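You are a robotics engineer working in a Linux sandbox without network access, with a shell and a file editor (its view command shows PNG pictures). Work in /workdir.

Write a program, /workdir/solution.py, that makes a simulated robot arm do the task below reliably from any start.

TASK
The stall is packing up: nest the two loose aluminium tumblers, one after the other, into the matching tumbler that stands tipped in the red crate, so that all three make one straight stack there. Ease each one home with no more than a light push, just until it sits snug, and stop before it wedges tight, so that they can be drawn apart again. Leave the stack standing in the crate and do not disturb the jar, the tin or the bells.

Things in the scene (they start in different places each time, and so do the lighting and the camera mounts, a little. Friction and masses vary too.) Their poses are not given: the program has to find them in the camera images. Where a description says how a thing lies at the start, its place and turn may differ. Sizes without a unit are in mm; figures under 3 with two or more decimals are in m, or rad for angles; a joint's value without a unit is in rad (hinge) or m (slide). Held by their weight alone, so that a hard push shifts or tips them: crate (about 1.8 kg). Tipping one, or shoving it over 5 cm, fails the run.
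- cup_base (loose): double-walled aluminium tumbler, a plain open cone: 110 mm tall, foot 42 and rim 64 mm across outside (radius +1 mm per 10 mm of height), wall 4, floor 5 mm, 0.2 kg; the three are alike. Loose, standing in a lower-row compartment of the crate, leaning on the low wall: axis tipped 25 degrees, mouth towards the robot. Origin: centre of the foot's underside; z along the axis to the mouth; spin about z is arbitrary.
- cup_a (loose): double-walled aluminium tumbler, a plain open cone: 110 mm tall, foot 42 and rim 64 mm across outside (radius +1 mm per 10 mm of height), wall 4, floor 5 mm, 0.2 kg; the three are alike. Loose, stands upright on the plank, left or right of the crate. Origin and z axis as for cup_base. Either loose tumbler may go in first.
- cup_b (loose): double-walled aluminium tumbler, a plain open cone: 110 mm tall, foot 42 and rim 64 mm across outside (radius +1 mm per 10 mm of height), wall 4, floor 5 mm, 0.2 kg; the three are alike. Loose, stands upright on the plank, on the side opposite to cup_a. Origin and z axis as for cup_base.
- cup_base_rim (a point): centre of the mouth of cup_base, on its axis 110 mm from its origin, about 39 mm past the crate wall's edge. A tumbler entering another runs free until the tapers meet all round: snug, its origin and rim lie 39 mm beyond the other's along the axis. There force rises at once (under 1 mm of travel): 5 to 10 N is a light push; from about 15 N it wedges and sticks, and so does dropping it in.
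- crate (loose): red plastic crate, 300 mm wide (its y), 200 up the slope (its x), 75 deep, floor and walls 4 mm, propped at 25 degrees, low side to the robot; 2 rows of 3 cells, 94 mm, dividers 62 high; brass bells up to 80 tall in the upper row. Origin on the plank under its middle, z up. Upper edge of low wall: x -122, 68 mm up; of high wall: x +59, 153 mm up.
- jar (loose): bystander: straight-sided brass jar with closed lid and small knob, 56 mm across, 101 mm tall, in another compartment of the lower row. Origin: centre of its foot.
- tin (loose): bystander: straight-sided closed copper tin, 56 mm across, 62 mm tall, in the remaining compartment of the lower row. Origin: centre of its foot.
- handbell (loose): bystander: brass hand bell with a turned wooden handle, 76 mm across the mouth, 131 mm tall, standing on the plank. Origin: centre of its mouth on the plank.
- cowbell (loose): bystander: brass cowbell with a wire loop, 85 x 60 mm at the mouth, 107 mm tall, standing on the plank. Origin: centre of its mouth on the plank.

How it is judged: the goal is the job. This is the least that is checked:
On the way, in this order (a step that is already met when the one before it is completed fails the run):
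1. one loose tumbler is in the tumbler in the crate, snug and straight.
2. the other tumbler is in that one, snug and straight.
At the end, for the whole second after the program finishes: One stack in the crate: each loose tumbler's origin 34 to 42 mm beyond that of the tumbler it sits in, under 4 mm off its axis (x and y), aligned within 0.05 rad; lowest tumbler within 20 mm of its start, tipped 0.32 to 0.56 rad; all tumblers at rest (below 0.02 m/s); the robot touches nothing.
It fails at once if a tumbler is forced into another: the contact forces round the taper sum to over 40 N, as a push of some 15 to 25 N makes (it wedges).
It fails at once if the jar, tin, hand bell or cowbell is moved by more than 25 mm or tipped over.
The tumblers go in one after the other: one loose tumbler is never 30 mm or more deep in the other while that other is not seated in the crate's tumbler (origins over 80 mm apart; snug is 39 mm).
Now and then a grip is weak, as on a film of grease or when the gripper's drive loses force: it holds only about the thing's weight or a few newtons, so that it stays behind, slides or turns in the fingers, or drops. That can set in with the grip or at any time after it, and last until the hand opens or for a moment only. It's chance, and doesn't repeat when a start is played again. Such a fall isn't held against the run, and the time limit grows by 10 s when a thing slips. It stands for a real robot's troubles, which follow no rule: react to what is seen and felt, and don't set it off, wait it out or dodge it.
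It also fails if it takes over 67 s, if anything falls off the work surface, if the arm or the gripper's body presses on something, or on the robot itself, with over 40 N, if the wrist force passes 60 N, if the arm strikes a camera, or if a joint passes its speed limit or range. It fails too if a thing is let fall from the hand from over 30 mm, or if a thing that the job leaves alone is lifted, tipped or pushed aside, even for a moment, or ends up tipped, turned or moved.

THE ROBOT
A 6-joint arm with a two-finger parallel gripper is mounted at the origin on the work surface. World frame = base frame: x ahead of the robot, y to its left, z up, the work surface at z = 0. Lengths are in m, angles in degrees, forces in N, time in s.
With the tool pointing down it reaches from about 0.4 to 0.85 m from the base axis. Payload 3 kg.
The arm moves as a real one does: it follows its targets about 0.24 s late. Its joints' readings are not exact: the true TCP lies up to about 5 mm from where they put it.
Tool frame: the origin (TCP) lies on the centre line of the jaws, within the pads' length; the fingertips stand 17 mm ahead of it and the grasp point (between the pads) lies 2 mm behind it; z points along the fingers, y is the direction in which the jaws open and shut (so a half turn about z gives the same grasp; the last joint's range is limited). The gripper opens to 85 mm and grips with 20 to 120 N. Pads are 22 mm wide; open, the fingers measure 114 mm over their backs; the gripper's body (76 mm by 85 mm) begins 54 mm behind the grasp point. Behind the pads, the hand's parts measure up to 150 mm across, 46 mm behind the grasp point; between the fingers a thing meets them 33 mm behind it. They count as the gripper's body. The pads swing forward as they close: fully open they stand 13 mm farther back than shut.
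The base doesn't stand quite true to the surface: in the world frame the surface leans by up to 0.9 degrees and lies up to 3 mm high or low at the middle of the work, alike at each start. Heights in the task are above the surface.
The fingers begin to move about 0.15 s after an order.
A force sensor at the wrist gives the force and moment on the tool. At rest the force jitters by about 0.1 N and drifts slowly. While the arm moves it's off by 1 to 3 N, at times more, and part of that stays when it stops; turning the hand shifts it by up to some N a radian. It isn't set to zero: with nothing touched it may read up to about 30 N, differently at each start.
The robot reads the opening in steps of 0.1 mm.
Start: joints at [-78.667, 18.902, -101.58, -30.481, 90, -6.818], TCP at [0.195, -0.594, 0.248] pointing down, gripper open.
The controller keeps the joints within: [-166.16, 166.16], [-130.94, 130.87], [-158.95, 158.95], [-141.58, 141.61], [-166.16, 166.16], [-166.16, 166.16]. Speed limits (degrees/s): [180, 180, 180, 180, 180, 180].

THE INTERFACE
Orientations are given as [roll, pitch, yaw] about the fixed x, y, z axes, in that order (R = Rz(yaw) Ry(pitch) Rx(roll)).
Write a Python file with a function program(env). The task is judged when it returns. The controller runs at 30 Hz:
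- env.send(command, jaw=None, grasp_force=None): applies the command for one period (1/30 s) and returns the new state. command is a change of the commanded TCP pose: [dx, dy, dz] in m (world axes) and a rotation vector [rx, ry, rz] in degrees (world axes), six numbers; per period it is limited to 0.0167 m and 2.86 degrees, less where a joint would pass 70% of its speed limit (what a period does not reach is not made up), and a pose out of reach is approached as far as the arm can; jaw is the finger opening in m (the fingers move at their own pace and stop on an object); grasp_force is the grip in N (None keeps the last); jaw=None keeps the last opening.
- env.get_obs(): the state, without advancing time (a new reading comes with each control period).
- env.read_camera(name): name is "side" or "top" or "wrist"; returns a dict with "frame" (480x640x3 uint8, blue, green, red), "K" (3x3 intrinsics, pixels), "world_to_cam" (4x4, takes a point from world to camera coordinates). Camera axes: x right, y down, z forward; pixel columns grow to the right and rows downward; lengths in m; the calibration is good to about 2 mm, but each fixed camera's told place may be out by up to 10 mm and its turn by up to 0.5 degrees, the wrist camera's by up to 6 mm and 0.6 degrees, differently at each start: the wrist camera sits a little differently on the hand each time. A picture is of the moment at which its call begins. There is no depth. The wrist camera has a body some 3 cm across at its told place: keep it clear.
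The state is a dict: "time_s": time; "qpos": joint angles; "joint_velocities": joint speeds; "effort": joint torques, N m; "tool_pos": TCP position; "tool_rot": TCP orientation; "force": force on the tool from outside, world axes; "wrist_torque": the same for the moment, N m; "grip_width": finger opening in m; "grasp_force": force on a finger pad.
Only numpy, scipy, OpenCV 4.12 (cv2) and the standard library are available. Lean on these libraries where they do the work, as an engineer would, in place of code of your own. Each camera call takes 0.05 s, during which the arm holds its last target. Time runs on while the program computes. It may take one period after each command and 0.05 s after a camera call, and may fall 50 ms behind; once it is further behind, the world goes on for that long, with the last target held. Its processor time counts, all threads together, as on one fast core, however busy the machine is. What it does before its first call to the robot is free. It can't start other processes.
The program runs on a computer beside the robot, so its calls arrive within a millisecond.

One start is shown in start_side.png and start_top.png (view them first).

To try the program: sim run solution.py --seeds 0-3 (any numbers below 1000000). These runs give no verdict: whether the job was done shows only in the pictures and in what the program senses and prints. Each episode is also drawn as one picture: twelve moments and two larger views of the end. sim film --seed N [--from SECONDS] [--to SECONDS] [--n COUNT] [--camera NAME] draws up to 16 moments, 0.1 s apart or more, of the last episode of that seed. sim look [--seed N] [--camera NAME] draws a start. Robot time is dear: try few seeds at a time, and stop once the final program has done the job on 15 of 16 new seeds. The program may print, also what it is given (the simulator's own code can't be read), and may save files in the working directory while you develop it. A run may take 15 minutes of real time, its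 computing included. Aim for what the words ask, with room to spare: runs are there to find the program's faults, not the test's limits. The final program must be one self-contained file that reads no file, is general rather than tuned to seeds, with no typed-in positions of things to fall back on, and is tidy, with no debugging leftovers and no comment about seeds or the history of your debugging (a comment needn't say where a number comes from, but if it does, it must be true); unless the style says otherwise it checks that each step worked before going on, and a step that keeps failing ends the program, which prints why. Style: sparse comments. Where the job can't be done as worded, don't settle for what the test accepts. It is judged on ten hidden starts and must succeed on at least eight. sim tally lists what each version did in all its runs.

View /workdir/start_side.png

View /workdir/start_top.png

```bash
cd /workdir; ls -la; sim --help; nproc; python3 -c "import scipy,numpy;print(scipy.__version__,numpy.__version__)"; python3 -c "import matplotlib"
```

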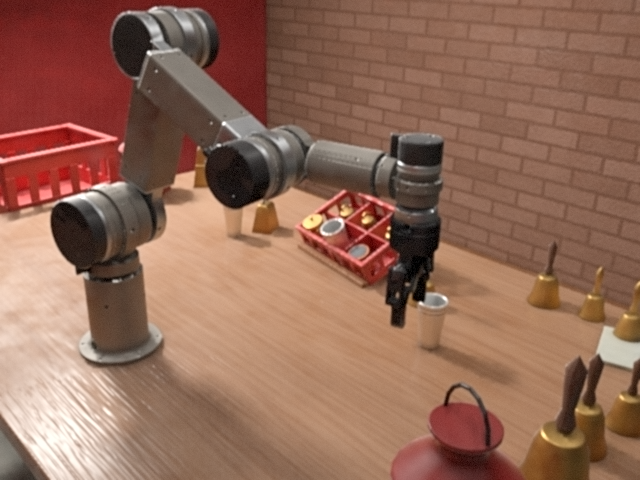

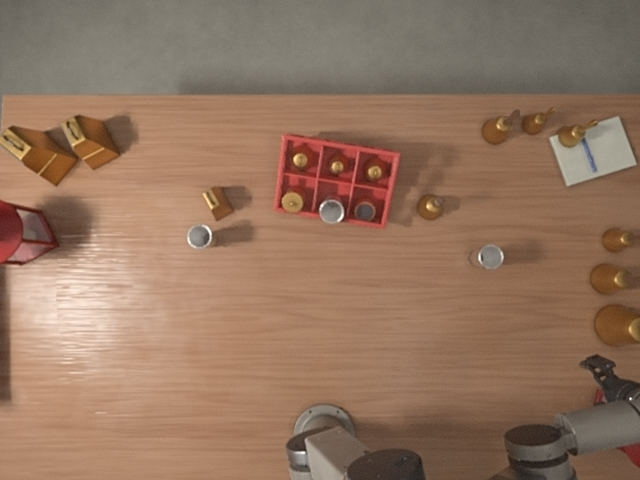

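```text
total 808
drwxr-xr-x  3 agent agent   4096 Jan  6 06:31 .
drwxr-xr-x 23 root  root    4096 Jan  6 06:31 ..
drwxr-xr-x  2 agent agent   4096 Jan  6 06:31 pics
-rw-r--r--  1 agent agent 433466 Jan  1  1970 start_side.png
-rw-r--r--  1 agent agent 379245 Jan  1  1970 start_top.png
usage: sim [-h] {run,look,film,tally} ...

positional arguments:
  {run,look,film,tally}

options:
  -h, --help            show this help message and exit
4
1.16.1 2.3.5
Traceback (most recent call last):
  File "<string>", line 1, in <module>
    import matplotlib
ModuleNotFoundError: No module named 'matplotlib'
```

```bash
cd /workdir; for c in run look film tally; do sim $c --help; done; for s in 1 2 3 4; do sim look --seed $s --camera top; done; sim look --seed 1 --camera wrist; ls pics
```

```text
usage: sim run [-h] [--seeds SEEDS] [--film] program

positional arguments:
  program

options:
  -h, --help     show this help message and exit
  --seeds SEEDS
  --film
usage: sim look [-h] [--seed SEED] [--camera CAMERA]

options:
  -h, --help       show this help message and exit
  --seed SEED
  --camera CAMERA
usage: sim film [-h] [--seed SEED] [--from START] [--to STOP] [--n N]
                [--camera CAMERA]

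options:
  -h, --help       show this help message and exit
  --seed SEED
  --from START
  --to STOP
  --n N
  --camera CAMERA
usage: sim tally [-h] [program]

positional arguments:
  program

options:
  -h, --help  show this help message and exit
picture: /workdir/pics/look_1.png
picture: /workdir/pics/look_2.png
picture: /workdir/pics/look_3.png
picture: /workdir/pics/look_4.png
picture: /workdir/pics/look_5.png
look_1.png
look_2.png
look_3.png
look_4.png
look_5.png
```

```bash
cd /workdir; python3 -c "
import cv2,numpy as np
I=[cv2.imread(f'pics/look_{i}.png') for i in range(1,6)]
print([i.shape for i in I])
cv2.imwrite('m.png',np.vstack([np.hstack(I[:2]),np.hstack(I[2:4])]))"
```

View /workdir/m.png

View /workdir/pics/look_5.png

```text
[(480, 640, 3), (480, 640, 3), (480, 640, 3), (480, 640, 3), (480, 640, 3)]
```

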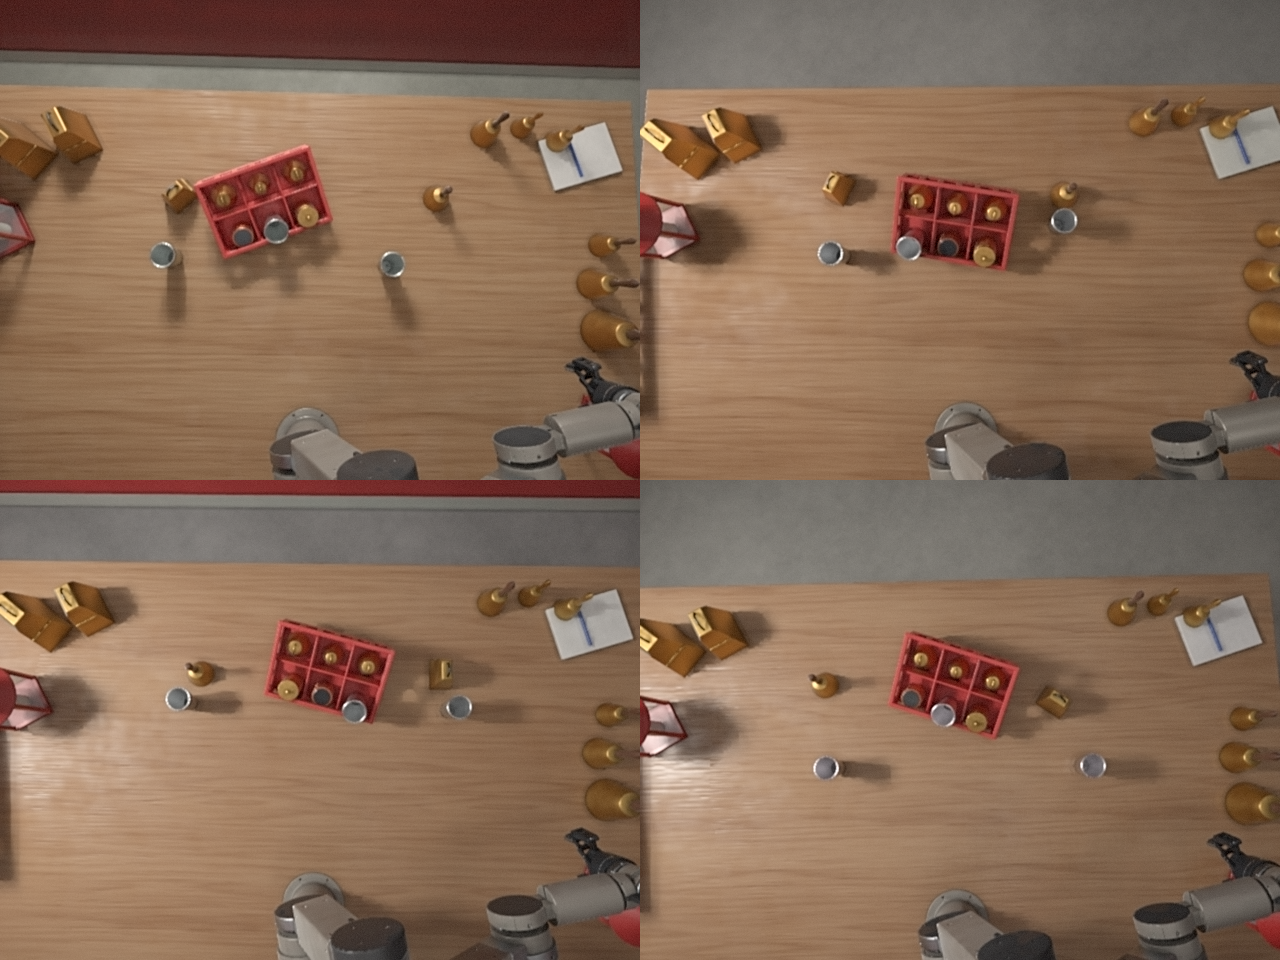

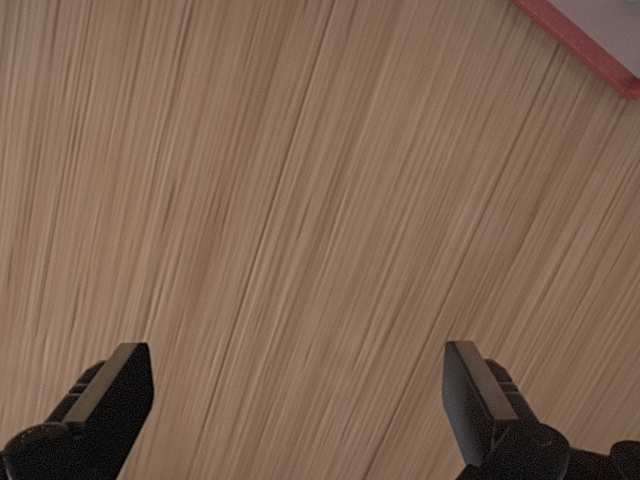

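```bash
cd /workdir; mkdir -p d; cat > p0.py <<'E'
import numpy as np, pickle
from scipy.spatial.transform import Rotation as Ro
np.set_printoptions(precision=4,suppress=True)
def program(env):
    o=env.get_obs(); print(o)
    T=np.eye(4);T[:3,:3]=Ro.from_euler('xyz',o['tool_rot'],degrees=True).as_matrix();T[:3,3]=o['tool_pos']
    print(T)
    D={}
    for n in ['top','side','wrist']:
        c=env.read_camera(n);print(n,c['K'],np.linalg.inv(c['world_to_cam']),sep='\n');D[n]=c
    print(np.linalg.inv(T)@np.linalg.inv(c['world_to_cam']))
    import time
    pickle.dump(D,open('d/start_%d.pk'%(time.time()*1000%1e9),'wb'))
E
sim run p0.py --seeds 0-1; ls d
```

```text
seed 0: ran (1.45 s)
  peaks (forces smoothed over 0.04 s; joint_speed as a share of its limit): {'wrist_N': 0.02, 'joint_speed': 0.0}
  printed:
    {'time_s': 0.0, 'qpos': array([ -78.6769,   18.9296, -101.601 ,  -30.4625,   90.0001,   -6.8189]), 'joint_velocities': array([ 0.0825, -0.0422, -0.1594, -0.0197, -0.1247,  0.0025]), 'effort': array([  0.3016, -49.6166,  22.941 ,  -5.6337,   0.0098,   0.0017]), 'tool_pos': array([ 0.1945, -0.5937,  0.2477]), 'tool_rot': array([-179.9918,    0.0676,  -71.858 ]), 'force': array([  3.7099,   6.915 , -11.5688]), 'wrist_torque': array([ 0.2313, -0.014 ,  0.0672]), 'grasp_force': 0.0, 'grip_width': 0.08534599999999999}
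    [[ 0.3114 -0.9503 -0.0002  0.1945]
     [-0.9503 -0.3114  0.0012 -0.5937]
     [-0.0012 -0.0001 -1.      0.2477]
     [ 0.      0.      0.      1.    ]]
    top
    [[438.785    0.     320.5554]
     [  0.     438.785  239.7993]
     [  0.       0.       1.    ]]
    [[ 0.0082 -0.9954  0.0951  0.4198]
     [-0.9999 -0.009  -0.0073 -0.0024]
     [ 0.0081 -0.095  -0.9954  1.2478]
     [ 0.      0.      0.      1.    ]]
    side
    [[653.0416   0.     305.4527]
     [  0.     653.0416 231.2077]
     [  0.       0.       1.    ]]
    [[ 0.7241 -0.2862  0.6275 -0.5208]
     [-0.6896 -0.2834  0.6665 -1.1247]
     [-0.0129 -0.9153 -0.4025  0.7606]
     [ 0.      0.      0.      1.    ]]
    wrist
    [[501.0006   0.     319.128 ]
     [  0.     501.0006 238.2684]
     [  0.       0.       1.    ]]
    [[-0.9502 -0.2957 -0.0985  0.2171]
     [-0.3117  0.903   0.2957 -0.6712]
     [ 0.0015  0.3117 -0.9502  0.3739]
     [ 0.      0.      0.      1.    ]]
    [[ 0.0004 -0.9505 -0.3106  0.0805]
     [ 1.     -0.0002  0.0017  0.0027]
     [-0.0016 -0.3106  0.9505 -0.1263]
     [ 0.      0.      0.      1.    ]]
seed 1: ran (1.45 s)
  peaks (forces smoothed over 0.04 s; joint_speed as a share of its limit): {'wrist_N': 0.02, 'joint_speed': 0.0}
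  printed:
    {'time_s': 0.0, 'qpos': array([ -78.6766,   18.9298, -101.6014,  -30.4628,   90.0002,   -6.818 ]), 'joint_velocities': array([-0.0267,  0.0347, -0.1361,  0.0394,  0.179 ,  0.1402]), 'effort': array([  0.3026, -49.6221,  22.9431,  -5.6331,   0.0145,   0.004 ]), 'tool_pos': array([ 0.1946, -0.5937,  0.2477]), 'tool_rot': array([-179.9917,    0.068 ,  -71.8585]), 'force': array([ 0.9702, -6.7459, -2.9873]), 'wrist_torque': array([0.0287, 0.0054, 0.0178]), 'grasp_force': 0.0, 'grip_width': 0.08534599999999999}
    [[ 0.3114 -0.9503 -0.0002  0.1946]
     [-0.9503 -0.3114  0.0012 -0.5937]
     [-0.0012 -0.0001 -1.      0.2477]
     [ 0.      0.      0.      1.    ]]
    top
    [[438.785    0.     320.5554]
     [  0.     438.785  239.7993]
     [  0.       0.       1.    ]]
    [[ 0.0146 -0.995   0.0989  0.4141]
     [-0.9994 -0.0176 -0.0301  0.0196]
     [ 0.0317 -0.0984 -0.9946  1.2264]
     [ 0.      0.      0.      1.    ]]
    side
    [[653.0416   0.     305.4527]
     [  0.     653.0416 231.2077]
     [  0.       0.       1.    ]]
    [[ 0.7373 -0.2716  0.6186 -0.5042]
     [-0.6755 -0.2909  0.6775 -1.1277]
     [-0.004  -0.9174 -0.398   0.7569]
     [ 0.      0.      0.      1.    ]]
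    wrist
    [[501.0006   0.     319.128 ]
     [  0.     501.0006 238.2684]
     [  0.       0.       1.    ]]
    [[-0.9502 -0.2957 -0.0985  0.217 ]
     [-0.3117  0.903   0.2957 -0.6712]
     [ 0.0015  0.3117 -0.9502  0.3739]
     [ 0.      0.      0.      1.    ]]
    [[ 0.0004 -0.9505 -0.3106  0.0805]
     [ 1.     -0.0002  0.0017  0.0027]
     [-0.0016 -0.3106  0.9505 -0.1263]
     [ 0.      0.      0.      1.    ]]
2 run
start_217174854.pk
start_217176386.pk
```

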